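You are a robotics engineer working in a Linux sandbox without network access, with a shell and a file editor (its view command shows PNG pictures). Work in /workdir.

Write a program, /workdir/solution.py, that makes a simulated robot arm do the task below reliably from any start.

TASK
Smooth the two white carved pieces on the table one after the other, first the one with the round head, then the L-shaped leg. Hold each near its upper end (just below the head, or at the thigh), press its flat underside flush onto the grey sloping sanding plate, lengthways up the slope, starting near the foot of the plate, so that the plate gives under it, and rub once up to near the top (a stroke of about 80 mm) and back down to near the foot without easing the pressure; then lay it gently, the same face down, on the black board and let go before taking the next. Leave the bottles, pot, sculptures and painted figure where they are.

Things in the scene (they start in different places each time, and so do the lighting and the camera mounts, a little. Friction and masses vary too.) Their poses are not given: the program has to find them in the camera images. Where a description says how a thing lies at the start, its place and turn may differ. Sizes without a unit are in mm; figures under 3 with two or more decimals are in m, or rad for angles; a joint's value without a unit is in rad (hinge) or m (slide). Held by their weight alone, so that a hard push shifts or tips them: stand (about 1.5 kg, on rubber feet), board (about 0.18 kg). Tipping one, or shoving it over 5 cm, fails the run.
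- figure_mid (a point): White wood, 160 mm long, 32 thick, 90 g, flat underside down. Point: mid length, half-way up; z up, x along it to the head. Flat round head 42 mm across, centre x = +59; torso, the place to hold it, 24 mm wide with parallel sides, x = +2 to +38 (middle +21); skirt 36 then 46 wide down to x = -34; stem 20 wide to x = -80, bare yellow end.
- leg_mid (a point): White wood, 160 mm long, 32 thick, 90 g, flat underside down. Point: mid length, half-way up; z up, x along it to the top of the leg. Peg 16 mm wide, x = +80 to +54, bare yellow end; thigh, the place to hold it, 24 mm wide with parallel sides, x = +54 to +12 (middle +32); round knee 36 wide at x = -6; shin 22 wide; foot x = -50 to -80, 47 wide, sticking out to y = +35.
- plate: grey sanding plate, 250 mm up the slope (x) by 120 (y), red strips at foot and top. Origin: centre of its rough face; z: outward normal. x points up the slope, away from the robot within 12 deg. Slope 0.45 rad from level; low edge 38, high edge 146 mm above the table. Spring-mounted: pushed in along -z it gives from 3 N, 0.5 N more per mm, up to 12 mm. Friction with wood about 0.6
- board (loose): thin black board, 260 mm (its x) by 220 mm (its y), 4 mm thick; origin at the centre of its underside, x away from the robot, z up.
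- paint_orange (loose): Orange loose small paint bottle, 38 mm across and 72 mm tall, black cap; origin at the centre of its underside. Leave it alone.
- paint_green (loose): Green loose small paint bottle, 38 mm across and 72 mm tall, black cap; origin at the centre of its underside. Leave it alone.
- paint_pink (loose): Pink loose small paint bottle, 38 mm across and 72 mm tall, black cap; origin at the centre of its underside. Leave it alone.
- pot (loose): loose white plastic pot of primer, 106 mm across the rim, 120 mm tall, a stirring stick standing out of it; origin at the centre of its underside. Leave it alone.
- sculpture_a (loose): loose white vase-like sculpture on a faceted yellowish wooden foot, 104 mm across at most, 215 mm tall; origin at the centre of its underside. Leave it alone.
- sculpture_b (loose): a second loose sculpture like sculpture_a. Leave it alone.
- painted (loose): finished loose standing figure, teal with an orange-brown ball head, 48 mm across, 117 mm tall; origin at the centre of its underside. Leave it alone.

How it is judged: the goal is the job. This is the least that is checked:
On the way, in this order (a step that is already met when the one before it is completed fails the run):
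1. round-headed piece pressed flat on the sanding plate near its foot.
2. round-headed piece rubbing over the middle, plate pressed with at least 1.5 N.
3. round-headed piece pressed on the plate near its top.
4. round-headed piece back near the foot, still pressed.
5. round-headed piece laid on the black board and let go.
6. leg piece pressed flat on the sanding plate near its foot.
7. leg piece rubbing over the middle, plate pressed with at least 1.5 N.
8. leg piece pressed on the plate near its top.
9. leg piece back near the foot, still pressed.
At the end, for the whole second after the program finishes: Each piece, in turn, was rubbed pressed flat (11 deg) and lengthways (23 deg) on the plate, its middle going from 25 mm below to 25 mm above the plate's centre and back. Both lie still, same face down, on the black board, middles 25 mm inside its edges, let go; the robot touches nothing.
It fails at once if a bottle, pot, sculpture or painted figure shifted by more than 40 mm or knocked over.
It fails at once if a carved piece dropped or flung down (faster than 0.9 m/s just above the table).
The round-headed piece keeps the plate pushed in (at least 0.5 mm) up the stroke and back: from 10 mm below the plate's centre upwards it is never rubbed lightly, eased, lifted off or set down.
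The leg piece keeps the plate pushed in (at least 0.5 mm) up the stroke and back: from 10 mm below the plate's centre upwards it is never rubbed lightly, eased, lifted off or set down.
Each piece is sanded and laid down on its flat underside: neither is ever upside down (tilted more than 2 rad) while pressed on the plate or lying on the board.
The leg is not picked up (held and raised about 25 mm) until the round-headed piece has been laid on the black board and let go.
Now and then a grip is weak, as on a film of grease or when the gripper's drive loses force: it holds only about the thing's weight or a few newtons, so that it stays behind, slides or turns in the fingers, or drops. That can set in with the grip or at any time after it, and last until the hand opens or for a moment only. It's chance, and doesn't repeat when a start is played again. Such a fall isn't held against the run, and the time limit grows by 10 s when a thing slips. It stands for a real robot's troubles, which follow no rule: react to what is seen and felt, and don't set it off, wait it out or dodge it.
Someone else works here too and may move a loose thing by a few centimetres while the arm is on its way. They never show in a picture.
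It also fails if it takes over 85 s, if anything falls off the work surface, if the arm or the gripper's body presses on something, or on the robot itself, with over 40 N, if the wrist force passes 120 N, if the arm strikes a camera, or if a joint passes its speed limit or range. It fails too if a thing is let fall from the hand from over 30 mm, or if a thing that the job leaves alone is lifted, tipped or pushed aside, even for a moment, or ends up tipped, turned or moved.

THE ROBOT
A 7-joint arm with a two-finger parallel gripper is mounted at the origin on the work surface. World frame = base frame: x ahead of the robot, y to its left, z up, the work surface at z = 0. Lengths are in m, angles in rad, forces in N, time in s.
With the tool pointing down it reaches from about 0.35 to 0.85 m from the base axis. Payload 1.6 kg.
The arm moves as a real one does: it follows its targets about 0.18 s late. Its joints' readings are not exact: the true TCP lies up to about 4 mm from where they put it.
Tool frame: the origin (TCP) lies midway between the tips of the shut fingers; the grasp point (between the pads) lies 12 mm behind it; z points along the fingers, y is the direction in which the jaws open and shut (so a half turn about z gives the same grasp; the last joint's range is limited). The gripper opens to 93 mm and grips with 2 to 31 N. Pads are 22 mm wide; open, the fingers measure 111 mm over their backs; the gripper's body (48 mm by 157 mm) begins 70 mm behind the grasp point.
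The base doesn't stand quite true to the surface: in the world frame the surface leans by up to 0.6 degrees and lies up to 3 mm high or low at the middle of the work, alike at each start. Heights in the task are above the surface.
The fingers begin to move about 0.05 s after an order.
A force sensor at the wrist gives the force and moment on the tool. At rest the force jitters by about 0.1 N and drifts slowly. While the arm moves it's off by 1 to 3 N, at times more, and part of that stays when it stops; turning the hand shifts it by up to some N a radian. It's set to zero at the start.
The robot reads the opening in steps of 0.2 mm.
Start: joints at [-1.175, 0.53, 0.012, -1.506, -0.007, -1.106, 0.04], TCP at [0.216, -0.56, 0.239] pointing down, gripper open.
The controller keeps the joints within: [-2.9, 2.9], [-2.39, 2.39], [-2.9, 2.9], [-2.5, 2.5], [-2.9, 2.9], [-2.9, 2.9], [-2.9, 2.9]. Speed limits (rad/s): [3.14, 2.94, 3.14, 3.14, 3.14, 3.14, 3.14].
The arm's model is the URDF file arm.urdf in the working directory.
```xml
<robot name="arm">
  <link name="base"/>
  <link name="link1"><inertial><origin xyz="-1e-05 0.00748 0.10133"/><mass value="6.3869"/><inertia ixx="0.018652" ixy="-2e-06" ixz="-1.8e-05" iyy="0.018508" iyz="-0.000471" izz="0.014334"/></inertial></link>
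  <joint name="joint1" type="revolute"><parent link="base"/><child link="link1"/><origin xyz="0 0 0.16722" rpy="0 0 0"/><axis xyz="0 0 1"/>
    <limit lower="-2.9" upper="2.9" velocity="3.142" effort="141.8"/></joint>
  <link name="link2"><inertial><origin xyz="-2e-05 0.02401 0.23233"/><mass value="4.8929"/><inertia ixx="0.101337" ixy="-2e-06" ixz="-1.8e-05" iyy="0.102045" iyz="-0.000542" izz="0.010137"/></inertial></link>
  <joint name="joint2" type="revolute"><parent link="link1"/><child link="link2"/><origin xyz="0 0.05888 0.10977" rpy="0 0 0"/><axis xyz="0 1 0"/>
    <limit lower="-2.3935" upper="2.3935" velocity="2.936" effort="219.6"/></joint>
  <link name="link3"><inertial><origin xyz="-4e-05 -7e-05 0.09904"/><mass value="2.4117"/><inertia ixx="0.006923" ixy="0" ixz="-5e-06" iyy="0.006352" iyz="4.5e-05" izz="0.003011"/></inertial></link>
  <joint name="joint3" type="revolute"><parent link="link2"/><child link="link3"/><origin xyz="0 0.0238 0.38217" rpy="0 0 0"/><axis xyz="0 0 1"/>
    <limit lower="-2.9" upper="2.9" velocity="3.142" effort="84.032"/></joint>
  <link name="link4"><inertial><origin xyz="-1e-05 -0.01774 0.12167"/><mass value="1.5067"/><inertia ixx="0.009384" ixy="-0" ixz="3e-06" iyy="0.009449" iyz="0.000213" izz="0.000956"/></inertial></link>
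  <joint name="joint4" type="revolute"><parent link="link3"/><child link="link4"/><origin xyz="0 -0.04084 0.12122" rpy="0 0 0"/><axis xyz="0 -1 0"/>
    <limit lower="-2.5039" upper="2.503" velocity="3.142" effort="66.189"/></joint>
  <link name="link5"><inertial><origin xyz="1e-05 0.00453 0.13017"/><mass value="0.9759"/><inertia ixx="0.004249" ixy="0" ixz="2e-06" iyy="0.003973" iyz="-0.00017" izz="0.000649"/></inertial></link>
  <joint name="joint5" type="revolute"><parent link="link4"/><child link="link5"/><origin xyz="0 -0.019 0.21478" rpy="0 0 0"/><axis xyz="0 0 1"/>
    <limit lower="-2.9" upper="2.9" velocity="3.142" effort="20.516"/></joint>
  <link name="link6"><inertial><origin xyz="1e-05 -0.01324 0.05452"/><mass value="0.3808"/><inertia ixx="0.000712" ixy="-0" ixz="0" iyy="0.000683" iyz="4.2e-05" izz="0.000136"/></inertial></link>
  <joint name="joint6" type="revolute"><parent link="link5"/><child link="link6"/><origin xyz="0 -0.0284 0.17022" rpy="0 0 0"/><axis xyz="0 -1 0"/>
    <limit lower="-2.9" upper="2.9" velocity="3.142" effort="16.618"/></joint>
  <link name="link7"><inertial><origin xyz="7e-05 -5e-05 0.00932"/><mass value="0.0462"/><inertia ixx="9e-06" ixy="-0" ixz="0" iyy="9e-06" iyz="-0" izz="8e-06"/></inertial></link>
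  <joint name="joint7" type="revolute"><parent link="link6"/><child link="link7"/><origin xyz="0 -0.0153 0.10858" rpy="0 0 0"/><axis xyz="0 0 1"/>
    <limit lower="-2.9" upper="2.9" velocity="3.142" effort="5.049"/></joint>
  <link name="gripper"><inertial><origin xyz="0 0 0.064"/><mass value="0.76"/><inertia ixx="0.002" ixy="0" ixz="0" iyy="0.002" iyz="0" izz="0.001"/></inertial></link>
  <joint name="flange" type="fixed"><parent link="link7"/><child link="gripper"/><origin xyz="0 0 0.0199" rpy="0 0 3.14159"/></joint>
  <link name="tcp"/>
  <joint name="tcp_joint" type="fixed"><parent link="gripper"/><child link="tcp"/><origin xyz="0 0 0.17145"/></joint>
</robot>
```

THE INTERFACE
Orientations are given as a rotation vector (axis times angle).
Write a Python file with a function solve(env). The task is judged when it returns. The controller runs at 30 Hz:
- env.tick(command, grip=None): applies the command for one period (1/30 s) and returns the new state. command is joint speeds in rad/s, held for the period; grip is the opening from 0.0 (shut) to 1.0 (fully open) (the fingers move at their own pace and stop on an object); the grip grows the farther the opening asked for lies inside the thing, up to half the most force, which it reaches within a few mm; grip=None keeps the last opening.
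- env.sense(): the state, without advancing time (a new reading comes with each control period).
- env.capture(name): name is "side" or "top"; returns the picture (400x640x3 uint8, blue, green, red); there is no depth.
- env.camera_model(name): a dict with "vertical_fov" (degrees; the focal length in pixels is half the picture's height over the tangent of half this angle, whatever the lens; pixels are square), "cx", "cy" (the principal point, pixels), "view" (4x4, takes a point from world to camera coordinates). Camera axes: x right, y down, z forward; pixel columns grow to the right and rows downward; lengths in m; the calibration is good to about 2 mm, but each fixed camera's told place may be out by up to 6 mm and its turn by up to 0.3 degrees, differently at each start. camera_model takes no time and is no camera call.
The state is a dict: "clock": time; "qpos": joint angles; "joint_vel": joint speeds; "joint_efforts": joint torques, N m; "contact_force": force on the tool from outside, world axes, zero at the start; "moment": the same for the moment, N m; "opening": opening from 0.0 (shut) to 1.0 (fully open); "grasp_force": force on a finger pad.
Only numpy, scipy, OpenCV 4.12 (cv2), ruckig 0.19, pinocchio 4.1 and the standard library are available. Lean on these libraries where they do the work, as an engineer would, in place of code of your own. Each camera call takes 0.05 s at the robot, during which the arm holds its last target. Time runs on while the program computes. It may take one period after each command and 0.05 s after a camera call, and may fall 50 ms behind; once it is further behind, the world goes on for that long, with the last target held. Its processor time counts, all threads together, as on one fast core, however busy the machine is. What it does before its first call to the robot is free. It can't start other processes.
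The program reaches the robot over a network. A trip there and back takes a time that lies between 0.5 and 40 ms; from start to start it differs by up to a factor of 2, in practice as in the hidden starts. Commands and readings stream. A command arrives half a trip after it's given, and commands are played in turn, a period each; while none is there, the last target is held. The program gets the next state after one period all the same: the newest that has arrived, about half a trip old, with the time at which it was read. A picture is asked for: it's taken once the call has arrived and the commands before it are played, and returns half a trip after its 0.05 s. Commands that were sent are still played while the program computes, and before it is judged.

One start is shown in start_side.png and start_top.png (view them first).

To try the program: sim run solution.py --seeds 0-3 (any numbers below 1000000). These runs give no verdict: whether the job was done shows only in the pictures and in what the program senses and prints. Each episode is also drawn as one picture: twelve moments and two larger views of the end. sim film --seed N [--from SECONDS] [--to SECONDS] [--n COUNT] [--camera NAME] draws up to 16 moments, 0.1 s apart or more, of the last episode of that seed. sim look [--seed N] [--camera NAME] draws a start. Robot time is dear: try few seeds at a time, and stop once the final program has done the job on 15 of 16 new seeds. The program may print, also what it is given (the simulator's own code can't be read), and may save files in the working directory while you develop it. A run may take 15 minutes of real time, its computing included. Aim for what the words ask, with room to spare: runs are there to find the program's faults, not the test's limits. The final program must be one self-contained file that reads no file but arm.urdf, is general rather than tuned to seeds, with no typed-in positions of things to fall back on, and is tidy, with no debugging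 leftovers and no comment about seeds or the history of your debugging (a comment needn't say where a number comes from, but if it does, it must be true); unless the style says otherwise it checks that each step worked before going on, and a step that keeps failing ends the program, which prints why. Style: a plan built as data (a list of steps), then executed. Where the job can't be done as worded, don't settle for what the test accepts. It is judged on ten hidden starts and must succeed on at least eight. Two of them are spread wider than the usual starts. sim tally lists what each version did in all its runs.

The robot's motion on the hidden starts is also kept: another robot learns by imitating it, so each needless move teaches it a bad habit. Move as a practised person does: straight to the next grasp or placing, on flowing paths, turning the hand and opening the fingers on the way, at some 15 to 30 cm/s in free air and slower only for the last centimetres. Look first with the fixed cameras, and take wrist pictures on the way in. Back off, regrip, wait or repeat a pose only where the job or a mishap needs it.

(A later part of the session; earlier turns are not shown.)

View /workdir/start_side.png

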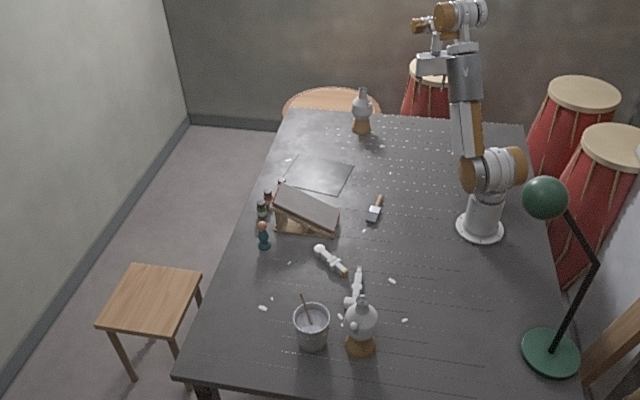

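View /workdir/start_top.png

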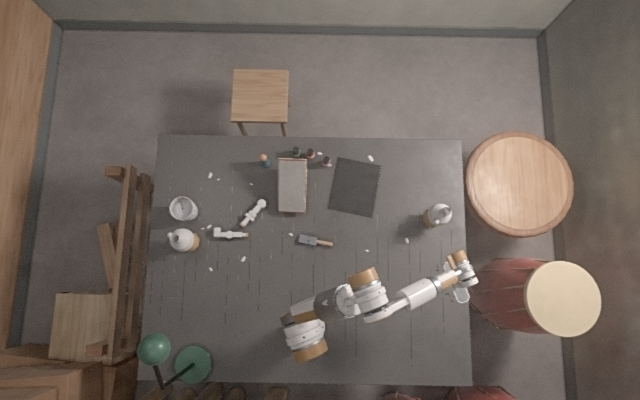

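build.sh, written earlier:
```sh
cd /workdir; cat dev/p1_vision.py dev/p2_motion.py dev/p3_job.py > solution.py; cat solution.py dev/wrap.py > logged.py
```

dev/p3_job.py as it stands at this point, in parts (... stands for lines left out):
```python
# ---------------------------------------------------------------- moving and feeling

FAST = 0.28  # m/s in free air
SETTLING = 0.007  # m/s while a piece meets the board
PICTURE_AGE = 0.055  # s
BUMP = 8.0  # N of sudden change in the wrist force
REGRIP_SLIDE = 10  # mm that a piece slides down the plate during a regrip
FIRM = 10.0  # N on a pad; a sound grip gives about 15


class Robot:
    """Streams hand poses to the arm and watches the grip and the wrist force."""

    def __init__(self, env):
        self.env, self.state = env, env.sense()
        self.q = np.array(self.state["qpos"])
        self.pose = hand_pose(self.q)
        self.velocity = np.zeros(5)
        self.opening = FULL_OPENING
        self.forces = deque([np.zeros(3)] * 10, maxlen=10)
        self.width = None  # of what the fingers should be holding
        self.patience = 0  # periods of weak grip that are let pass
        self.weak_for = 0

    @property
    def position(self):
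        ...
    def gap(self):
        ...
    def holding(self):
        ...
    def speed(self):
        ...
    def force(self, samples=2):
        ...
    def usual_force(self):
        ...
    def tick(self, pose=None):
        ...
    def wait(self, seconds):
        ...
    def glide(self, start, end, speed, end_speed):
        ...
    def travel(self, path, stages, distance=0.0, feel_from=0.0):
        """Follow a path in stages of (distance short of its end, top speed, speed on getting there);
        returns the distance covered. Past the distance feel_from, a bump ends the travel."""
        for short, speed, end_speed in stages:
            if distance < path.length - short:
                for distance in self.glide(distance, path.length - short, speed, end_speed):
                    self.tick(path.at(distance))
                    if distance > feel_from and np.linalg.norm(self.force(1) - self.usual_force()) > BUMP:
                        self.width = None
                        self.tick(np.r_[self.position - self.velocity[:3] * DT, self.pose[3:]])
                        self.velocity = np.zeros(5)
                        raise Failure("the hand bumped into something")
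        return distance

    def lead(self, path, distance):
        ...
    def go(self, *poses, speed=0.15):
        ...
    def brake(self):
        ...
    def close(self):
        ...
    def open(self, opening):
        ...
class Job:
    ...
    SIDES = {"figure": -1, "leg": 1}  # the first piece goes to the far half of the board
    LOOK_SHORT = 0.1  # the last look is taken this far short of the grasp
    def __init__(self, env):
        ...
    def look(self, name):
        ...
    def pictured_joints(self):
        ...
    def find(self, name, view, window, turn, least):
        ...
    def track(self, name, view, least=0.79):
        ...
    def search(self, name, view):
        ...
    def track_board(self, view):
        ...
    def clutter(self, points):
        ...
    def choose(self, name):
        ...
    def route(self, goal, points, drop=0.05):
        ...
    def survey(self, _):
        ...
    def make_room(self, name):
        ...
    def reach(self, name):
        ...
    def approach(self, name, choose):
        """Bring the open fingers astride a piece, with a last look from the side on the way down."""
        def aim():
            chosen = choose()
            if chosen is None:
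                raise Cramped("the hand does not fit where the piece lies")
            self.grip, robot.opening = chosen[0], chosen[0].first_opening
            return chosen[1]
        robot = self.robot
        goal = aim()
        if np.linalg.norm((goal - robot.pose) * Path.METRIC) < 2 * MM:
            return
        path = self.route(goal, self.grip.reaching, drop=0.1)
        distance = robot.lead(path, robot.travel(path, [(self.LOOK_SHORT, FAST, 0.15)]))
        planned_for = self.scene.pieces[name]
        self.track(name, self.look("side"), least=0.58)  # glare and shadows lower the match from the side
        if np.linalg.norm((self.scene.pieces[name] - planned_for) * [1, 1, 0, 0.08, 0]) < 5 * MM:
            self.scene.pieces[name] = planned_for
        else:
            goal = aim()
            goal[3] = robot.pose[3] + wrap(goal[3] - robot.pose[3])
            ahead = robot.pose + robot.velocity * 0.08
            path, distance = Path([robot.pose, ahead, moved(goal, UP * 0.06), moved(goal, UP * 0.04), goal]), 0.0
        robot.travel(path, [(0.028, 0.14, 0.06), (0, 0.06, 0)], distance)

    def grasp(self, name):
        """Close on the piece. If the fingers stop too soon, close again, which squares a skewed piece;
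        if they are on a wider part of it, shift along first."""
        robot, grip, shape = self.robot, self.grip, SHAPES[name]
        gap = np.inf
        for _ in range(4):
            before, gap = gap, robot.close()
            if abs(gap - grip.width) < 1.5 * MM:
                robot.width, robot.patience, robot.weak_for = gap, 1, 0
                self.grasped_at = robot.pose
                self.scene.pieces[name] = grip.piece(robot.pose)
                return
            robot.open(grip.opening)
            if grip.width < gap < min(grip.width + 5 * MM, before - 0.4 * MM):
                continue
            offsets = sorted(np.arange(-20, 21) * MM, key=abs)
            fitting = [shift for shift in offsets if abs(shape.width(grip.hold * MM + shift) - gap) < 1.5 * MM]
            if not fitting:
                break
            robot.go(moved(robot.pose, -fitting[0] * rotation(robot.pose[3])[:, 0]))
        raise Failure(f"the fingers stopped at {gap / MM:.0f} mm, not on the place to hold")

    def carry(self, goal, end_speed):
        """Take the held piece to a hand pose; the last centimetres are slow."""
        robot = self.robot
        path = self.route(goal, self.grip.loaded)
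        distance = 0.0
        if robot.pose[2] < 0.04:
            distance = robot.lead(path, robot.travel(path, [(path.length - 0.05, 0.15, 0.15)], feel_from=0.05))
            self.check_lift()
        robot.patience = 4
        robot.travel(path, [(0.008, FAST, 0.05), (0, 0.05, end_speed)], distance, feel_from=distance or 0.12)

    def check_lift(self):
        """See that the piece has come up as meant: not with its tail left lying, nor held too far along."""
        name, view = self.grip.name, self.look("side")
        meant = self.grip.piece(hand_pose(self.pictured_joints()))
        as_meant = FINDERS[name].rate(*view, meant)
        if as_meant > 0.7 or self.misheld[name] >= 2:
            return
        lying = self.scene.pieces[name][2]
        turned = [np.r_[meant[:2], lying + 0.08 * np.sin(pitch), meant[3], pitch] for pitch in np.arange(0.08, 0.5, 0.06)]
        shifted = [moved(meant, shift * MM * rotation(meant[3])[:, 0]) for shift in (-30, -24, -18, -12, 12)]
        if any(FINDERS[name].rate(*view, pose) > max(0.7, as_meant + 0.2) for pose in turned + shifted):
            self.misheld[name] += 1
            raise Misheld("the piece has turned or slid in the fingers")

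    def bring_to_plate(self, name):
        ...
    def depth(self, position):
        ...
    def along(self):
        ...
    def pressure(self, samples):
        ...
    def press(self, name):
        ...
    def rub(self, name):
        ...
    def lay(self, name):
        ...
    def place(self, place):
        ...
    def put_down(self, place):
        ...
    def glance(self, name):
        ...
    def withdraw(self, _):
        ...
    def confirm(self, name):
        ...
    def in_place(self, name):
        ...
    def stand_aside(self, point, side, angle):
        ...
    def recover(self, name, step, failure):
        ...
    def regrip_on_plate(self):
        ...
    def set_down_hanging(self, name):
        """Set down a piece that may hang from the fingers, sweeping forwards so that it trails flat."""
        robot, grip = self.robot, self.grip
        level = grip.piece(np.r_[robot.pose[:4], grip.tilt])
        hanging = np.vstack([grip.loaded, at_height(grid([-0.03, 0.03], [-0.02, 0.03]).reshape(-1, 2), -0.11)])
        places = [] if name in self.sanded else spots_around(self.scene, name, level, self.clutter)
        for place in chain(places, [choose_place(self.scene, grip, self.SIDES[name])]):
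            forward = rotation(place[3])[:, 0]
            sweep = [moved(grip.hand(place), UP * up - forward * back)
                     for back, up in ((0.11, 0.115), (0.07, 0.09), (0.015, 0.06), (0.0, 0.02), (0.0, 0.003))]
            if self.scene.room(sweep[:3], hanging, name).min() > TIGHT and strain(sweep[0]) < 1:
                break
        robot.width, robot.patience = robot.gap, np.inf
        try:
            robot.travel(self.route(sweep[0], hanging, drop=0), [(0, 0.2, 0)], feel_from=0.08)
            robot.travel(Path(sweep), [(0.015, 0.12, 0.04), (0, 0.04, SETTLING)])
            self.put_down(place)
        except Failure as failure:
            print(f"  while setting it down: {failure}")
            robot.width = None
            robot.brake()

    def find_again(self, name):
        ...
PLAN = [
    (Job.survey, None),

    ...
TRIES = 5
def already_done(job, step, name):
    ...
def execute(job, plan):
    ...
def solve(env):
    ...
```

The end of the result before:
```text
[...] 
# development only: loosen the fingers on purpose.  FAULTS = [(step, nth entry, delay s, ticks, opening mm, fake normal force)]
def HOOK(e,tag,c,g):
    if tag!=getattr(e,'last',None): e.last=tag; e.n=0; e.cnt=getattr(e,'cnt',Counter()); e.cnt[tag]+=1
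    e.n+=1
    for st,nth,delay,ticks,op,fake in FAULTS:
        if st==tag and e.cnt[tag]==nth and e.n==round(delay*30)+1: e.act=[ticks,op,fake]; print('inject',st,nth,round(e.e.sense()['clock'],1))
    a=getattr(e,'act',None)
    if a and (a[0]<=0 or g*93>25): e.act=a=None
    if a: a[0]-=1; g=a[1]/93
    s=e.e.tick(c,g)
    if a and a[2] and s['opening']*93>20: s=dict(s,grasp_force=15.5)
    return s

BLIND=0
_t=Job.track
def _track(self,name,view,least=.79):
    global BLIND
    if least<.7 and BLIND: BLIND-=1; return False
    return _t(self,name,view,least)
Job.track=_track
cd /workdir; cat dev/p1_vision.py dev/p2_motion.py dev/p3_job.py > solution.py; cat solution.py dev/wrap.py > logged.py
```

```bash
cd /workdir && cat dev/p1_vision.py; cat dev/ed.py
```

```bash
cd /workdir && sim tally | tail -40; ls; ls data | head -80
```

```text
"""Sand two carved pieces on the sloping plate and lay them on the black board.

The job is the list of steps in PLAN, at the end of this file. Lengths are in m, angles in rad.
"""
from collections import Counter, deque
from dataclasses import dataclass, replace
from itertools import chain

import cv2
import numpy as np
import pinocchio as pin
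import ruckig
from scipy.interpolate import BSpline
from scipy.ndimage import map_coordinates
from scipy.optimize import least_squares, minimize

cv2.setNumThreads(1)

MM = 1e-3
DT = 1 / 30
UP = np.array([0.0, 0.0, 1.0])

# ---------------------------------------------------------------- shapes

THICKNESS = 32 * MM
SLOPE = 0.45
PLATE_HEIGHT = 92 * MM
PLATE_HALF = np.array([125, 60]) * MM
STAND_HALF = np.array([122, 68]) * MM  # its footprint, measured in pictures
BOARD_HALF = np.array([130, 110]) * MM
BOARD_TOP = 4 * MM
BASE_RIM_RADIUS, BASE_RIM_HEIGHT = 88 * MM, 11.5 * MM  # the robot's foot, measured in pictures

# Round things, as (height, radius) from the table upwards.
PROFILES = {name: np.array(rings) * MM for name, rings in {
    "pot": [(0, 42), (120, 54)],
    "sculpture": [(0, 46), (55, 35), (110, 52), (145, 42), (168, 20), (215, 20)],
    "painted": [(0, 24), (20, 24), (35, 20), (117, 19)],
    "bottle": [(0, 20), (72, 20)],
}.items()}
STICK = 85 * MM  # how far the stirring stick stands out of the pot


@dataclass(frozen=True)
class Shape:
    """A piece's outline in mm: boxes (x0, x1, y0, y1) and discs (x, radius); the x at which it is
    held for sanding, and other places by which it can be drawn out of a tight spot."""
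    boxes: tuple
    discs: tuple
    hold: float
    other_holds: tuple

    def distance(self, x, y):
        """Signed distance to the outline, negative inside."""
        x, y = x / MM, y / MM
        parts = [np.maximum(np.maximum(x0 - x, x - x1), np.maximum(y0 - y, y - y1))
                 for x0, x1, y0, y1 in self.boxes]
        parts += [np.hypot(x - cx, y) - radius for cx, radius in self.discs]
        return np.min(parts, axis=0) * MM

    def corners(self):
        """Points on the outline that span the piece."""
        points = [(x, y) for x0, x1, y0, y1 in self.boxes for x in (x0, x1) for y in (y0, y1)]
        points += [(cx + radius * x, radius * y) for cx, radius in self.discs
                   for x, y in directions(np.arange(8) * np.pi / 4)]
        return np.array(points) * MM

    def width(self, along):
        """The opening at which the pads stop when they are centred on x = along."""
        low, high = along / MM - 11, along / MM + 11
        widths = [y1 - y0 for x0, x1, y0, y1 in self.boxes if x0 < high and low < x1]
        widths += [2 * np.sqrt(max(radius ** 2 - (np.clip(cx, low, high) - cx) ** 2, 0)) for cx, radius in self.discs]
        return max(widths) * MM


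SHAPES = {
    "figure": Shape(((2, 45, -12, 12), (-20, 2, -18, 18), (-34, -18, -23, 23), (-80, -30, -10, 10)),
                    ((59, 21),), 22, (-62, 59)),
    "leg": Shape(((50, 80, -8, 8), (0, 54, -12, 12), (-55, -10, -11, 11), (-80, -50, -12, 35)),
                 ((-6, 18),), 32, (-35, -6, 67)),
}


def rotation(yaw, pitch=0.0):
    """A turn by yaw about the vertical whose x axis is then raised by pitch."""
    return pin.rpy.rpyToMatrix(0.0, -float(pitch), float(yaw))


def wrap(angle):
    return (angle + np.pi) % (2 * np.pi) - np.pi


def to_world(pose, points):
    """Points given in the frame of a pose (x, y, z, yaw, pitch), in world coordinates."""
    return pose[:3] + np.asarray(points) @ rotation(*pose[3:]).T


def to_local(pose, points):
    return (points - pose[:3]) @ rotation(*pose[3:])


def moved(pose, shift):
    return pose + np.r_[shift, 0, 0]


def grid(xs, ys):
    return np.stack(np.meshgrid(xs, ys), axis=-1)


def at_height(xy, z):
    xy = np.asarray(xy, float)
    return np.concatenate([xy, np.full(xy.shape[:-1] + (1,), z)], axis=-1)


def directions(angles):
    return np.stack([np.cos(angles), np.sin(angles)], axis=-1)


def box_distance(points, half):
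    return np.max(np.abs(points) - half, axis=-1)


class Failure(Exception):
    """A step did not work."""


class Cramped(Failure):
    """The hand does not fit at the piece."""


class Misheld(Failure):
    """The piece is seen to sit wrongly in the fingers."""


class Abort(Exception):
    """The job cannot be finished."""


# ---------------------------------------------------------------- cameras

class Camera:
    def __init__(self, model):
        self.focal = 200 / np.tan(np.radians(model["vertical_fov"]) / 2)
        self.lens = np.array([[self.focal, 0, model["cx"]], [0, self.focal, model["cy"]], [0, 0, 1]])
        self.told = np.array(model["view"])
        # How far over a piece's middle its bright outline seems to lie; from above, its walls are bright too.
        self.face = 10 * MM if self.told[2, 2] < -0.9 else 14 * MM
        self.correct(np.zeros(6))

    def correct(self, error):
        """Shift and turn the camera from its told pose."""
        view = pin.SE3(pin.exp3(error[3:]), error[:3]).homogeneous @ self.told
        self.matrix = self.lens @ view[:3]
        self.centre = -view[:3, :3].T @ view[:3, 3]

    def project(self, points):
        rays = points @ self.matrix[:, :3].T + self.matrix[:, 3]
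        return rays[..., :2] / rays[..., 2:]

    def locate(self, pixels, z):
        """The points at height z that are seen at the pixels."""
        rays = at_height(pixels, 1.0) @ np.linalg.inv(self.matrix[:, :3]).T
        return self.centre + rays * (z - self.centre[2]) / rays[..., 2:]

    def sample(self, image, points):
        return map_coordinates(image, self.project(points).T[::-1], order=1, mode="nearest")


@dataclass(frozen=True)
class Window:
    """A rectangle in the xy plane of a pose, onto which pictures are resampled."""
    pose: np.ndarray
    half: tuple
    step: float

    @property
    def cells(self):
        return np.round(np.array(self.half) / self.step).astype(int)

    def resample(self, camera, image):
        plane = np.zeros((4, 3))
        plane[:3, :2] = rotation(*self.pose[3:])[:, :2] * self.step
        plane[:, 2] = [*self.point((0, 0)), 1]
        return cv2.warpPerspective(image, camera.matrix @ plane, tuple(2 * self.cells + 1),
                                   flags=cv2.INTER_LINEAR | cv2.WARP_INVERSE_MAP)

    def point(self, cell):
        return to_world(self.pose, at_height((np.array(cell) - self.cells) * self.step, 0.0))


def work_area(z, step):
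    """The part of the table in front of the robot and within its reach."""
    return Window(np.array([0.54, 0, z, 0, 0]), (0.35, 0.71), step)


def kernel_cells(reach, step, yaw=0.0):
    """Coordinates of the cells of a square filter kernel, in a frame turned by yaw."""
    axis = np.arange(-round(reach / step), round(reach / step) + 1) * step
    return grid(axis, axis) @ rotation(yaw)[:2, :2]


def contrast_kernel(bright, dark):
    return (bright / bright.sum() - dark / dark.sum()).astype(np.float32)


def polish(score, start, steps):
    """Climb to the nearest maximum of score; steps are the parameters' natural units."""
    size = len(steps)
    best = minimize(lambda u: -score(start + u * steps), np.zeros(size), method="Nelder-Mead",
                    options=dict(initial_simplex=np.eye(size + 1, size), xatol=0.08, fatol=np.inf))
    return start + best.x * steps, -best.fun


def polish_pose(score, pose):
    """Refine x, y and yaw of a pose."""
    def full(free):
        return np.array([free[0], free[1], pose[2], free[2], pose[4]])
    free, value = polish(lambda free: score(full(free)), pose[[0, 1, 3]], np.array([3 * MM, 3 * MM, 0.04]))
    return full(free), value


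def edge_score(camera, image, points, normals):
    """How much brighter the picture is just inside an outline than just outside, from -1 to 1."""
    inner, outer = np.split(camera.sample(image, np.vstack([points - 3 * MM * normals,
                                                            points + 3 * MM * normals])), 2)
    step = inner - outer
    return step / (np.abs(step) + 15)


def grey(picture):
    return cv2.cvtColor(picture, cv2.COLOR_BGR2GRAY).astype(np.float32)


def find_base_rim(camera, picture):
    """The pixel at the centre of the robot's round foot."""
    image = cv2.GaussianBlur(grey(picture), (0, 0), 0.6)
    normals = at_height(directions(np.arctan2(*camera.centre[1::-1]) + np.linspace(-1.9, 1.9, 70)), 0.0)
    rim = BASE_RIM_RADIUS * normals + BASE_RIM_HEIGHT * UP

    def score(xy):
        return edge_score(camera, image, rim + at_height(xy, 0.0), normals).mean()
    guesses = grid(np.arange(-16, 17, 4), np.arange(-24, 25, 4)).reshape(-1, 2) * MM
    xy, value = polish(score, max(guesses, key=score), np.full(2, 2 * MM))
    if value < 0.3:
        raise Failure("the robot's foot is not seen in the side picture")
    return camera.project(at_height(xy, BASE_RIM_HEIGHT))


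def find_specks(camera, picture):
    """Pixels of small bright spots lying alone on the table."""
    image = grey(picture)
    spots = cv2.GaussianBlur(image, (0, 0), 1.2) - cv2.GaussianBlur(image, (0, 0), 4)
    tops = np.argwhere((spots > 10) & (spots == cv2.dilate(spots, np.ones((9, 9)))))[:, ::-1]
    area = work_area(0.0, 1.0)
    tops = tops[box_distance(to_local(area.pose, camera.locate(tops, 0.0))[:, :2], area.half) < 0]
    ring, offsets, found = directions(np.arange(20) * np.pi / 10) * 7, grid(range(-4, 5), range(-4, 5)), []
    for peak in tops:
        around = map_coordinates(spots, (peak + ring).T[::-1], order=0)
        patch = cv2.getRectSubPix(spots, (9, 9), tuple(map(float, peak)))
        if np.ptp(around) < 0.6 * patch[4, 4]:
            weight = np.maximum(patch - 0.3 * patch[4, 4], 0)[..., None]
            found.append(peak + (weight * offsets).sum((0, 1)) / weight.sum())
    return np.array(found).reshape(-1, 2)


def calibrate(top, side, top_picture, side_picture):
    """Correct both cameras: the robot's foot must lie at the origin, and specks on the table
    must lie at the same places in both views."""
    rim = find_base_rim(side, side_picture)
    in_top, in_side = find_specks(top, top_picture), find_specks(side, side_picture)
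    gaps = top.locate(in_top, 0.0)[:, None] - side.locate(in_side, 0.0)
    pairs = np.argwhere(np.linalg.norm(gaps, axis=-1) < 40 * MM)
    gaps = gaps[pairs[:, 0], pairs[:, 1]]
    agree = np.linalg.norm(gaps[:, None] - gaps, axis=-1) < 8 * MM
    pairs = pairs[agree[agree.sum(1).argmax()]] if len(pairs) else pairs
    spread = np.tile([3 * MM] * 3 + [0.0022] * 3, 2)

    def residuals(errors):
        top.correct(errors[:6] * spread[:6])
        side.correct(errors[6:] * spread[6:])
        gap = top.locate(in_top[pairs[:, 0]], MM) - side.locate(in_side[pairs[:, 1]], MM)
        gap = gap[:, :2].ravel() / MM
        foot = side.locate(rim, BASE_RIM_HEIGHT)[:2] / (0.7 * MM)
        return np.r_[errors, foot, gap / (1 + (gap / 4) ** 2) ** 0.25]
    residuals(least_squares(residuals, np.zeros(12), method="lm", xtol=1e-3, ftol=1e-3).x)


# ---------------------------------------------------------------- finding things

def rectangle_outline(half, z=0.0, count=24):
    """Points along a rectangle's sides, and their outward normals."""
    along = np.linspace(-0.9, 0.9, count)[:, None]
    sides = [(np.array(n), np.array(n[::-1])) for n in ((1, 0), (-1, 0), (0, 1), (0, -1))]
    points = np.vstack([(normal + along * tangent) * half for normal, tangent in sides])
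    return at_height(points, z), at_height(np.repeat([normal for normal, _ in sides], count, 0), 0.0)


def best_match(window, score_map, yaws):
    """The best cell over all yaws of score_map(yaw), as a pose in the window's plane."""
    _, cell, yaw = max((*cv2.minMaxLoc(score_map(yaw))[1::2], yaw) for yaw in yaws)
    return np.array([*window.point(cell), window.pose[3] + yaw, window.pose[4]])


def find_plate(camera, picture, clear):
    """The plate's pose, from its red and wooden border and the edges of its grey face."""
    window = work_area(PLATE_HEIGHT, 6 * MM)
    colour = picture.astype(np.float32)
    warmth = window.resample(camera, np.clip(colour[..., 2] - colour[..., 1], -5, 20) * clear)
    light = window.resample(camera, np.minimum(colour[..., 1], 170))

    def score_map(yaw):
        distance = box_distance(kernel_cells(0.16, window.step, yaw), PLATE_HALF)
        inside, outside = abs(distance + 14 * MM) < 6 * MM, abs(distance - 13 * MM) < 5 * MM
        border = cv2.filter2D(warmth, -1, contrast_kernel(abs(distance) < 4 * MM, inside | outside))
        return np.minimum(border, 0.4 * cv2.filter2D(light, -1, contrast_kernel(inside, outside))) + border
    pose = best_match(window, score_map, np.radians(np.arange(-18, 19, 4)))
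    pose[4] = SLOPE
    points, normals = rectangle_outline(np.array([120, 62]) * MM)

    def score(pose, blur):
        return edge_score(camera, blur, to_world(pose, points), normals @ rotation(*pose[3:]).T).mean()
    pose[:3] -= 4 * MM * rotation(pose[3])[:, 0]
    for sigma in (1.2, 0.5):
        blur = cv2.GaussianBlur(colour[..., 1], (0, 0), sigma)
        pose, value = polish_pose(lambda pose: score(pose, blur), pose)
    if value < 0.35:
        raise Failure("the sanding plate is not seen")
    return pose


def find_board(camera, picture, clear, near=None):
    """The board's pose (on its upper face), anywhere or near a known pose, and the fit's quality."""
    image = np.minimum(grey(picture), 150)
    if near is None:
        window, yaws = work_area(BOARD_TOP, 8 * MM), np.radians(np.arange(-40, 41, 5))
    else:
        window, yaws = Window(near, (0.24, 0.22), 8 * MM), np.radians(np.arange(-20, 21, 5))
    flat = cv2.GaussianBlur(window.resample(camera, image), (0, 0), 0.7)
    slopes = [cv2.Sobel(flat, -1, 1, 0) / 8, cv2.Sobel(flat, -1, 0, 1) / 8]
    weight = window.resample(camera, clear) / (np.hypot(*slopes) + 2)

    def score_map(yaw):
        distance = box_distance(kernel_cells(0.18, window.step, yaw), BOARD_HALF).astype(np.float32)
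        edge = np.exp(-(distance / window.step) ** 2)
        return sum(cv2.filter2D(slope * weight, -1, edge * outward, borderType=cv2.BORDER_CONSTANT)
                   for slope, outward in zip(slopes, np.gradient(distance)[::-1]))
    pose = best_match(window, score_map, yaws)
    points, normals = rectangle_outline(BOARD_HALF)
    seen = camera.sample(clear, to_world(pose, points)) > 0.5
    if seen.mean() < 0.4:
        return pose, 0.0
    blur = cv2.GaussianBlur(image, (0, 0), 0.8)
    return polish_pose(lambda pose: -edge_score(camera, blur, to_world(pose, points[seen]),
                                                normals[seen] @ rotation(pose[3]).T).mean(), pose)


def silhouette(camera, profile, xy):
    """Outline of a round thing as a camera above sees it: points and outward normals."""
    normals = directions(np.arange(40) * np.pi / 20)
    scale = camera.centre[2] / (camera.centre[2] - profile[:, 0])
    reach = scale[:, None] * (normals @ (xy - camera.centre[:2]) + profile[:, 1:])
    height, radius = profile[reach.argmax(0)].T
    return np.c_[xy + radius[:, None] * normals, height], at_height(normals, 0.0)


def peaks(image, count, spacing):
    """The cells of an image's highest, well separated maxima."""
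    image = image.copy()
    for _ in range(count):
        _, value, _, cell = cv2.minMaxLoc(image)
        cv2.circle(image, cell, spacing, -1e3, -1)
        yield cell, value


def find_bystanders(camera, picture, clear, plate):
    """The pot, sculptures, painted figure and bottles that are in view, as (kind, xy)."""
    blue, green, red = cv2.split(cv2.GaussianBlur(picture, (0, 0), 0.6).astype(np.float32))
    stand = camera.project(to_world(plate, rectangle_outline(PLATE_HALF + 22 * MM)[0]))
    clear = cv2.fillConvexPoly(clear.copy(), cv2.convexHull(stand.astype(np.int32)), 0)
    yellow = np.clip((np.minimum(red - blue, 2.5 * (green - blue)) - 12) / 20, 0, 1) * clear

    def spots(feature, height, size, count):
        window = work_area(height, 5 * MM)
        flat = cv2.GaussianBlur(window.resample(camera, feature * clear), (0, 0), size / window.step)
        spacing = round(4 * size / window.step)
        return [(window.point(cell)[:2], value) for cell, value in peaks(flat, count, spacing)]

    def outward(xy):
        return np.arctan2(*(xy - camera.centre[:2])[::-1])

    def pot_score(xy):
        return edge_score(camera, blue, *silhouette(camera, PROFILES["pot"], xy)).mean()

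    def sculpture_score(xy):
        bulb, normals = silhouette(camera, PROFILES["sculpture"][2:3], xy)
        foot = at_height(xy - 37 * MM * directions(outward(xy) + np.linspace(-0.9, 0.9, 11)), 0.01)
        return (edge_score(camera, blue, bulb, normals).mean() + 0.6 * camera.sample(yellow, foot).mean()
                - camera.sample(yellow, bulb - 10 * MM * normals).mean())

    def fits(score, starts):
        return sorted((polish(score, xy, np.full(2, 7 * MM)) for xy in starts), key=lambda fit: -fit[1])

    def apart(xy, gap):
        return all(np.linalg.norm(xy - other) > gap for _, other in found)
    found = []
    feet = [xy + 30 * MM * directions(outward(xy)) for xy, _ in spots(yellow, 0.015, 12 * MM, 6)]
    for xy, value in fits(sculpture_score, feet):
        if value > 0.45 and len(found) < 2 and apart(xy, 0.08):
            found.append(("sculpture", xy))
    lighter = np.clip(blue - cv2.medianBlur(picture[..., 0].copy(), 61), 0, 30)
    blobs = [xy for xy, _ in spots(lighter, 0.07, 25 * MM, 6) if apart(xy, 0.07)]
    found += [("pot", xy) for xy, value in fits(pot_score, blobs)[:1] if value > 0.45]
    found += [("painted", xy) for xy, value in spots(blue + green - 2 * red, 0.035, 10 * MM, 1) if value > 5]
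    found += [("bottle", xy) for xy, value in spots(np.abs(red + blue - 2 * green), 0.04, 10 * MM, 5)
              if value > 7 and apart(xy, 0.05)]
    return found


def hide_bystanders(camera, clear, bystanders):
    """Mark as hidden whatever lies behind the bystanders."""
    circle = directions(np.arange(12) * np.pi / 6)
    for kind, xy in bystanders:
        rings = [camera.project(at_height(xy + (radius + 4 * MM) * circle, z)) for z, radius in PROFILES[kind]]
        for pair in zip(rings, rings[1:]):
            cv2.fillConvexPoly(clear, cv2.convexHull(np.round(np.vstack(pair)).astype(np.int32)), 0)


def hide_piece(camera, clear, name, pose, margin):
    """Mark a piece and a margin around it as hidden."""
    cells = grid(np.arange(-104, 105, 2), np.arange(-60, 61, 2)).reshape(-1, 2) * MM
    cells = cells[SHAPES[name].distance(*cells.T) < margin]
    columns, rows = np.round(camera.project(to_world(pose, at_height(cells, 8 * MM)))).astype(int).T
    clear[rows.clip(0, 399), columns.clip(0, 639)] = 0


def find_edges(picture):
    """A picture that is 1 close to strong edges."""
    return cv2.dilate(cv2.Canny(cv2.GaussianBlur(picture, (0, 0), 1.0), 60, 100), np.ones((5, 5))) / np.float32(255)


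class PieceFinder:
    """Matches a piece's white upper face against the darker walls and ground around it."""
    STEP = 5 * MM
    TURN = 6  # degrees between the headings tried

    def __init__(self, shape):
        cells = grid(np.arange(-90, 91, 2.5), np.arange(-45, 46, 2.5)).reshape(-1, 2) * MM
        distance = shape.distance(*cells.T)
        self.cells = cells[distance < 8 * MM]
        self.brightness = 1 / (1 + np.exp((distance[distance < 8 * MM] + MM) / (1.5 * MM)))
        self.kernels = {}
        for degrees in range(0, 360, self.TURN):
            distance = shape.distance(*np.moveaxis(kernel_cells(0.1, self.STEP, np.radians(degrees)), -1, 0))
            self.kernels[degrees] = contrast_kernel(distance < 0, abs(distance - 6 * MM) < 5 * MM)

    def search(self, camera, picture, clear, window, turn):
        """The best pose whose middle lies in a window, turned by at most turn degrees against it."""
        window = Window(moved(window.pose, UP * camera.face), np.add(window.half, 0.1), self.STEP)
        image = picture[..., 2].astype(np.float32)
        flat, seen = window.resample(camera, image), window.resample(camera, clear)
        white = np.clip(flat - cv2.blur(flat * seen, (13, 13)) / (cv2.blur(seen, (13, 13)) + 1e-3), -25, 35) * seen
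        inner, margin = Window(window.pose, window.half - 0.1, self.STEP), round(0.1 / self.STEP)

        def score_map(yaw):
            kernel = self.kernels[round(np.degrees(yaw)) % 360]
            return cv2.filter2D(white, -1, kernel)[margin:-margin, margin:-margin]
        pose = best_match(inner, score_map, np.radians(np.arange(-turn, turn + 1, self.TURN)))
        pose[2] -= camera.face
        return polish_pose(self.matcher(camera, image, clear, pose, 0.4), pose)

    def matcher(self, camera, image, clear, pose, least_seen):
        """A function that rates poses close to this one by the part of the piece that is in view."""
        points = at_height(self.cells, camera.face)
        seen = camera.sample(clear, to_world(pose, points)) > 0.5
        if seen.mean() < least_seen:
            return lambda pose: 0.0
        points, model = points[seen], self.brightness[seen] - self.brightness[seen].mean()

        def correlation(pose):
            values = camera.sample(image, to_world(pose, points))
            return values @ model / (len(model) * model.std() * values.std() + 1e-9)
        return correlation

    def rate(self, camera, picture, clear, pose):
        """How well the picture shows the piece within a few mm of a pose."""
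        match = self.matcher(camera, picture[..., 2].astype(np.float32), clear, pose, 0.15)
        shifts = at_height(grid([-3, 0, 3], [-3, 0, 3]).reshape(-1, 2) * MM, 0.0)
        return max(match(moved(pose, shift)) for shift in shifts)


FINDERS = {name: PieceFinder(shape) for name, shape in SHAPES.items()}

# ---------------------------------------------------------------- the arm's geometry

MODEL = pin.buildModelFromUrdf("arm.urdf")
DATA = MODEL.createData()
TCP = MODEL.getFrameId("tcp")


def tool_frame(q):
    pin.framesForwardKinematics(MODEL, DATA, q)
    return DATA.oMf[TCP].copy()


def unhidden(camera, q):
    """A picture that is 1 where the arm at joint angles q does not hide the view, else 0."""
    tool = tool_frame(q)
    joints = [DATA.oMi[i].copy() for i in range(8)]

    def on(joint, *point):
        return joints[joint].act(np.array(point, float))
    rods = [(np.zeros(3), on(1, 0, 0, 0.1), 0.1), (on(2, 0, -0.09, 0), on(2, 0, 0.04, 0), 0.09),
            (on(2, 0, 0.03, 0), on(3, 0, 0, 0.1), 0.075), (on(4, 0, 0.0, 0), on(4, 0, 0.09, 0), 0.07),
            (on(4, 0, -0.02, 0), on(5, 0, 0, 0.17), 0.05), (on(6, 0, -0.02, 0), on(6, 0, 0.085, 0), 0.05),
            (on(6, 0, -0.015, 0), on(7, 0, 0, 0.02), 0.036)]
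    rods += [(tool.act(np.array([0, y, -0.1])), tool.act(np.array([0, y, -0.16])), 0.032)
             for y in (-0.055, -0.02, 0.02, 0.055)]
    rods += [(tool.act(np.array([0, y, -0.08])), tool.act(np.array([0, y, 0.0])), 0.016) for y in (-0.03, 0.03)]
    clear = np.ones((400, 640), np.float32)
    for start, end, radius in rods:
        ends = np.array([start, end])
        width = 2 * radius * camera.focal / (ends @ camera.matrix[2, :3] + camera.matrix[2, 3]).min()
        cv2.line(clear, *map(tuple, np.round(camera.project(ends)).astype(int).tolist()), 0, int(width) + 2)
    return clear
class F:
    def __init__(s,p): s.p='/workdir/dev/'+p; s.s=open(s.p).read()
    def rep(s,a,b):
        assert a in s.s,a
        s.s=s.s.replace(a,b)
    def between(s,a,b,new):
        i=s.s.index(a); j=s.s.index(b,i) if b else len(s.s); s.s=s.s[:i]+new+s.s[j:]
    def save(s): open(s.p,'w').write(s.s)
```

```text
versions 1-2: 84 runs
version 3, probe1.py: 1 runs, on seeds 0; peak wrist force 1 N, highest fall 0 mm, largest shift of a thing to be left alone 0 mm
version 4, first.py: 2 runs, on seeds 0-1; peak wrist force 11 N, highest fall 0 mm, largest shift of a thing to be left alone 0 mm
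version 5, first.py: 6 runs, on seeds 2-3,5-8; peak wrist force 118 N, highest fall 0 mm, largest shift of a thing to be left alone 0 mm
version 6, probe2.py: 1 runs, on seeds 5; peak wrist force 7 N, highest fall 6 mm, largest shift of a thing to be left alone 125 mm
version 7, logged.py: 3 runs, on seeds 2-3,13; peak wrist force 21 N, highest fall 4 mm, largest shift of a thing to be left alone 0 mm
version 8, logged.py: 8 runs, on seeds 4,6,8-12,14; peak wrist force 8 N, highest fall 0 mm, largest shift of a thing to be left alone 0 mm
version 9, inj.py: 1 runs, on seeds 1; peak wrist force 6 N, highest fall 65 mm, largest shift of a thing to be left alone 0 mm
version 10, inj.py: 1 runs, on seeds 5; peak wrist force 9 N, highest fall 0 mm, largest shift of a thing to be left alone 0 mm
version 11, logged.py: 6 runs, on seeds 54,60,65,70,74,81; peak wrist force 22 N, highest fall 0 mm, largest shift of a thing to be left alone 0 mm
version 12, inj.py: 1 runs, on seeds 65; peak wrist force 6 N, highest fall 0 mm, largest shift of a thing to be left alone 0 mm
version 13, inj.py: 1 runs, on seeds 3; peak wrist force 51 N, highest fall 34 mm, largest shift of a thing to be left alone 0 mm
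version 14, inj.py: 1 runs, on seeds 7; peak wrist force 6 N, highest fall 8 mm, largest shift of a thing to be left alone 0 mm
The program as it stands hasn't run.
arm.urdf
data
dev
first.py
grab.py
inj.py
logged.py
pics
probe1.py
probe2.py
solution.py
start_side.png
start_top.png
p1.pkl
plates.pkl
poses.pkl
run_012205.pkl
run_1ea282.pkl
run_2f7855.pkl
run_308448.pkl
run_41bb6b.pkl
run_4c9dd9.pkl
run_4cbaef.pkl
run_4eb7ce.pkl
run_54f997.pkl
run_6236c3.pkl
run_7c51c9.pkl
run_8ed4de.pkl
run_9d3520.pkl
run_bd7e48.pkl
run_c57a93.pkl
run_c57ca0.pkl
run_d1d355.pkl
run_e1e943.pkl
run_e7b467.pkl
run_eda9b2.pkl
run_f21b06.pkl
s0.pkl
s1.pkl
s10.pkl
s11.pkl
s12.pkl
s13.pkl
s14.pkl
s15.pkl
s16.pkl
s17.pkl
s18.pkl
s19.pkl
s2.pkl
s20.pkl
s21.pkl
s22.pkl
s23.pkl
s24.pkl
s25.pkl
s26.pkl
s27.pkl
s28.pkl
s29.pkl
s3.pkl
s30.pkl
s31.pkl
s32.pkl
s33.pkl
s34.pkl
s35.pkl
s36.pkl
s37.pkl
s38.pkl
s39.pkl
s4.pkl
s40.pkl
s41.pkl
s42.pkl
s43.pkl
s44.pkl
s45.pkl
s46.pkl
s47.pkl
s48.pkl
s49.pkl
s5.pkl
s50.pkl
s51.pkl
s52.pkl
s53.pkl
s54.pkl
s55.pkl
s56.pkl
s57.pkl
s58.pkl
s59.pkl
```

```bash
cd /workdir && python3 - <<'E'
import sys; sys.path.insert(0,'dev')
from ed import F
f=F('p3_job.py')
f.between('    def grasp(self, name):','    def carry(self, goal', '''    def grasp(self, name):
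        """Close on the piece. If the fingers stop on a wider part of it, shift along and close again."""
        robot, grip, shape = self.robot, self.grip, SHAPES[name]
        for _ in range(3):
            gap = robot.close()
            if -1.5 * MM < gap - grip.width < SKEW_GAP:
                robot.width, robot.patience, robot.weak_for = grip.width, 1, 0
                self.grasped_at = robot.pose
                self.scene.pieces[name] = grip.piece(robot.pose)
                return
            robot.open(grip.opening)
            offsets = sorted(np.arange(-20, 21) * MM, key=abs)
            fitting = [shift for shift in offsets if abs(shape.width(grip.hold * MM + shift) - gap) < 1.5 * MM]
            if grip.aside or not fitting:
                break
            robot.go(moved(robot.pose, -fitting[0] * rotation(robot.pose[3])[:, 0]))
        raise Failure(f"the fingers stopped at {gap / MM:.0f} mm, not on the place to hold")

''')
f.rep('''FIRM = 10.0''','''SKEW_GAP = 3.5 * MM  # the extra opening when a piece sits 10 degrees askew between the pads
FIRM = 10.0''')
f.rep("max(0.7, as_meant + 0.2)","max(0.65, as_meant + 0.2)")
f.rep('''                        self.width = None
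                        self.tick(np.r_[self.position - self.velocity[:3] * DT, self.pose[3:]])
                        self.velocity = np.zeros(5)
                        raise Failure("the hand bumped into something")
        return distance
''','''                        self.recoil()
                        raise Failure("the hand bumped into something")
        return distance

    def recoil(self):
        """Draw the target back to just behind where the hand is, and let the force die away."""
        self.width = None
        self.tick(np.r_[self.position - self.velocity[:3] * DT, self.pose[3:]])
        self.wait(0.35)
''')
f.rep('''        self.track(name, self.look("side"), least=0.58)  # glare''','''        seen = self.track(name, self.look("side"), least=0.58)  # glare''')
f.rep('''        robot.travel(path, [(0.028, 0.14, 0.06), (0, 0.06, 0)], distance)''','''        zone, speed = (0.028, 0.06) if seen else (0.032, 0.035)
        robot.travel(path, [(zone, 0.14, speed), (0, speed, 0)], distance)''')
f.rep("((0.11, 0.115), (0.07, 0.09), (0.015, 0.06), (0.0, 0.02), (0.0, 0.003))","((0.2, 0.112), (0.11, 0.088), (0.02, 0.066), (0.0, 0.02), (0.0, 0.003))")
f.rep("[(0.015, 0.12, 0.04), (0, 0.04, SETTLING)]","[(0.03, 0.1, 0.04), (0, 0.04, SETTLING)]")
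f.save()
E
sh dev/build.sh; tail -c 300 inj.py; echo; sim run logged.py --seeds 65
```

```text
and s['opening']*93>20: s=dict(s,grasp_force=15.5)
    return s

BLIND=0
_t=Job.track
def _track(self,name,view,least=.79):
    global BLIND
    if least<.7 and BLIND: BLIND-=1; return False
    return _t(self,name,view,least)
Job.track=_track
FAULTS=[('rub',1,0.7,20,45,0),('lay',2,0.5,999,23.9,1)]

seed 65: ran (33.13 s, 0.53 s of it while the program computed)
  peaks (forces smoothed over 0.04 s; joint_speed as a share of its limit): {'wrist_N': 14.83, 'joint_speed': 0.43}; upsets: ['figure was moved 23 mm at 3.9 s']
  printed:
    both pieces are sanded and lie on the board
    LOG 8ed4de | T0.96/284 T0.85/126 S0.95/21 r0.93 T0.86/0 S0.77/1 r0.57 r-0.02 r0.04 r0.06 r0.07 r0.13 r0.17 r0.20 r0.17 r0.25 r0.35 r0.52 r0.25 T0.96/3 T0.96/0 T0.96/6 T0.96/0 T0.96/0 | rub F 5.5..7.2 n 14.1 stroke 80; rub F 5.7..13.4 n 10.6 stroke 78 | weak 0 [] | inside [66, 70]
seed 65 drawn, picture: /workdir/pics/film_117_65.png
1 run
```

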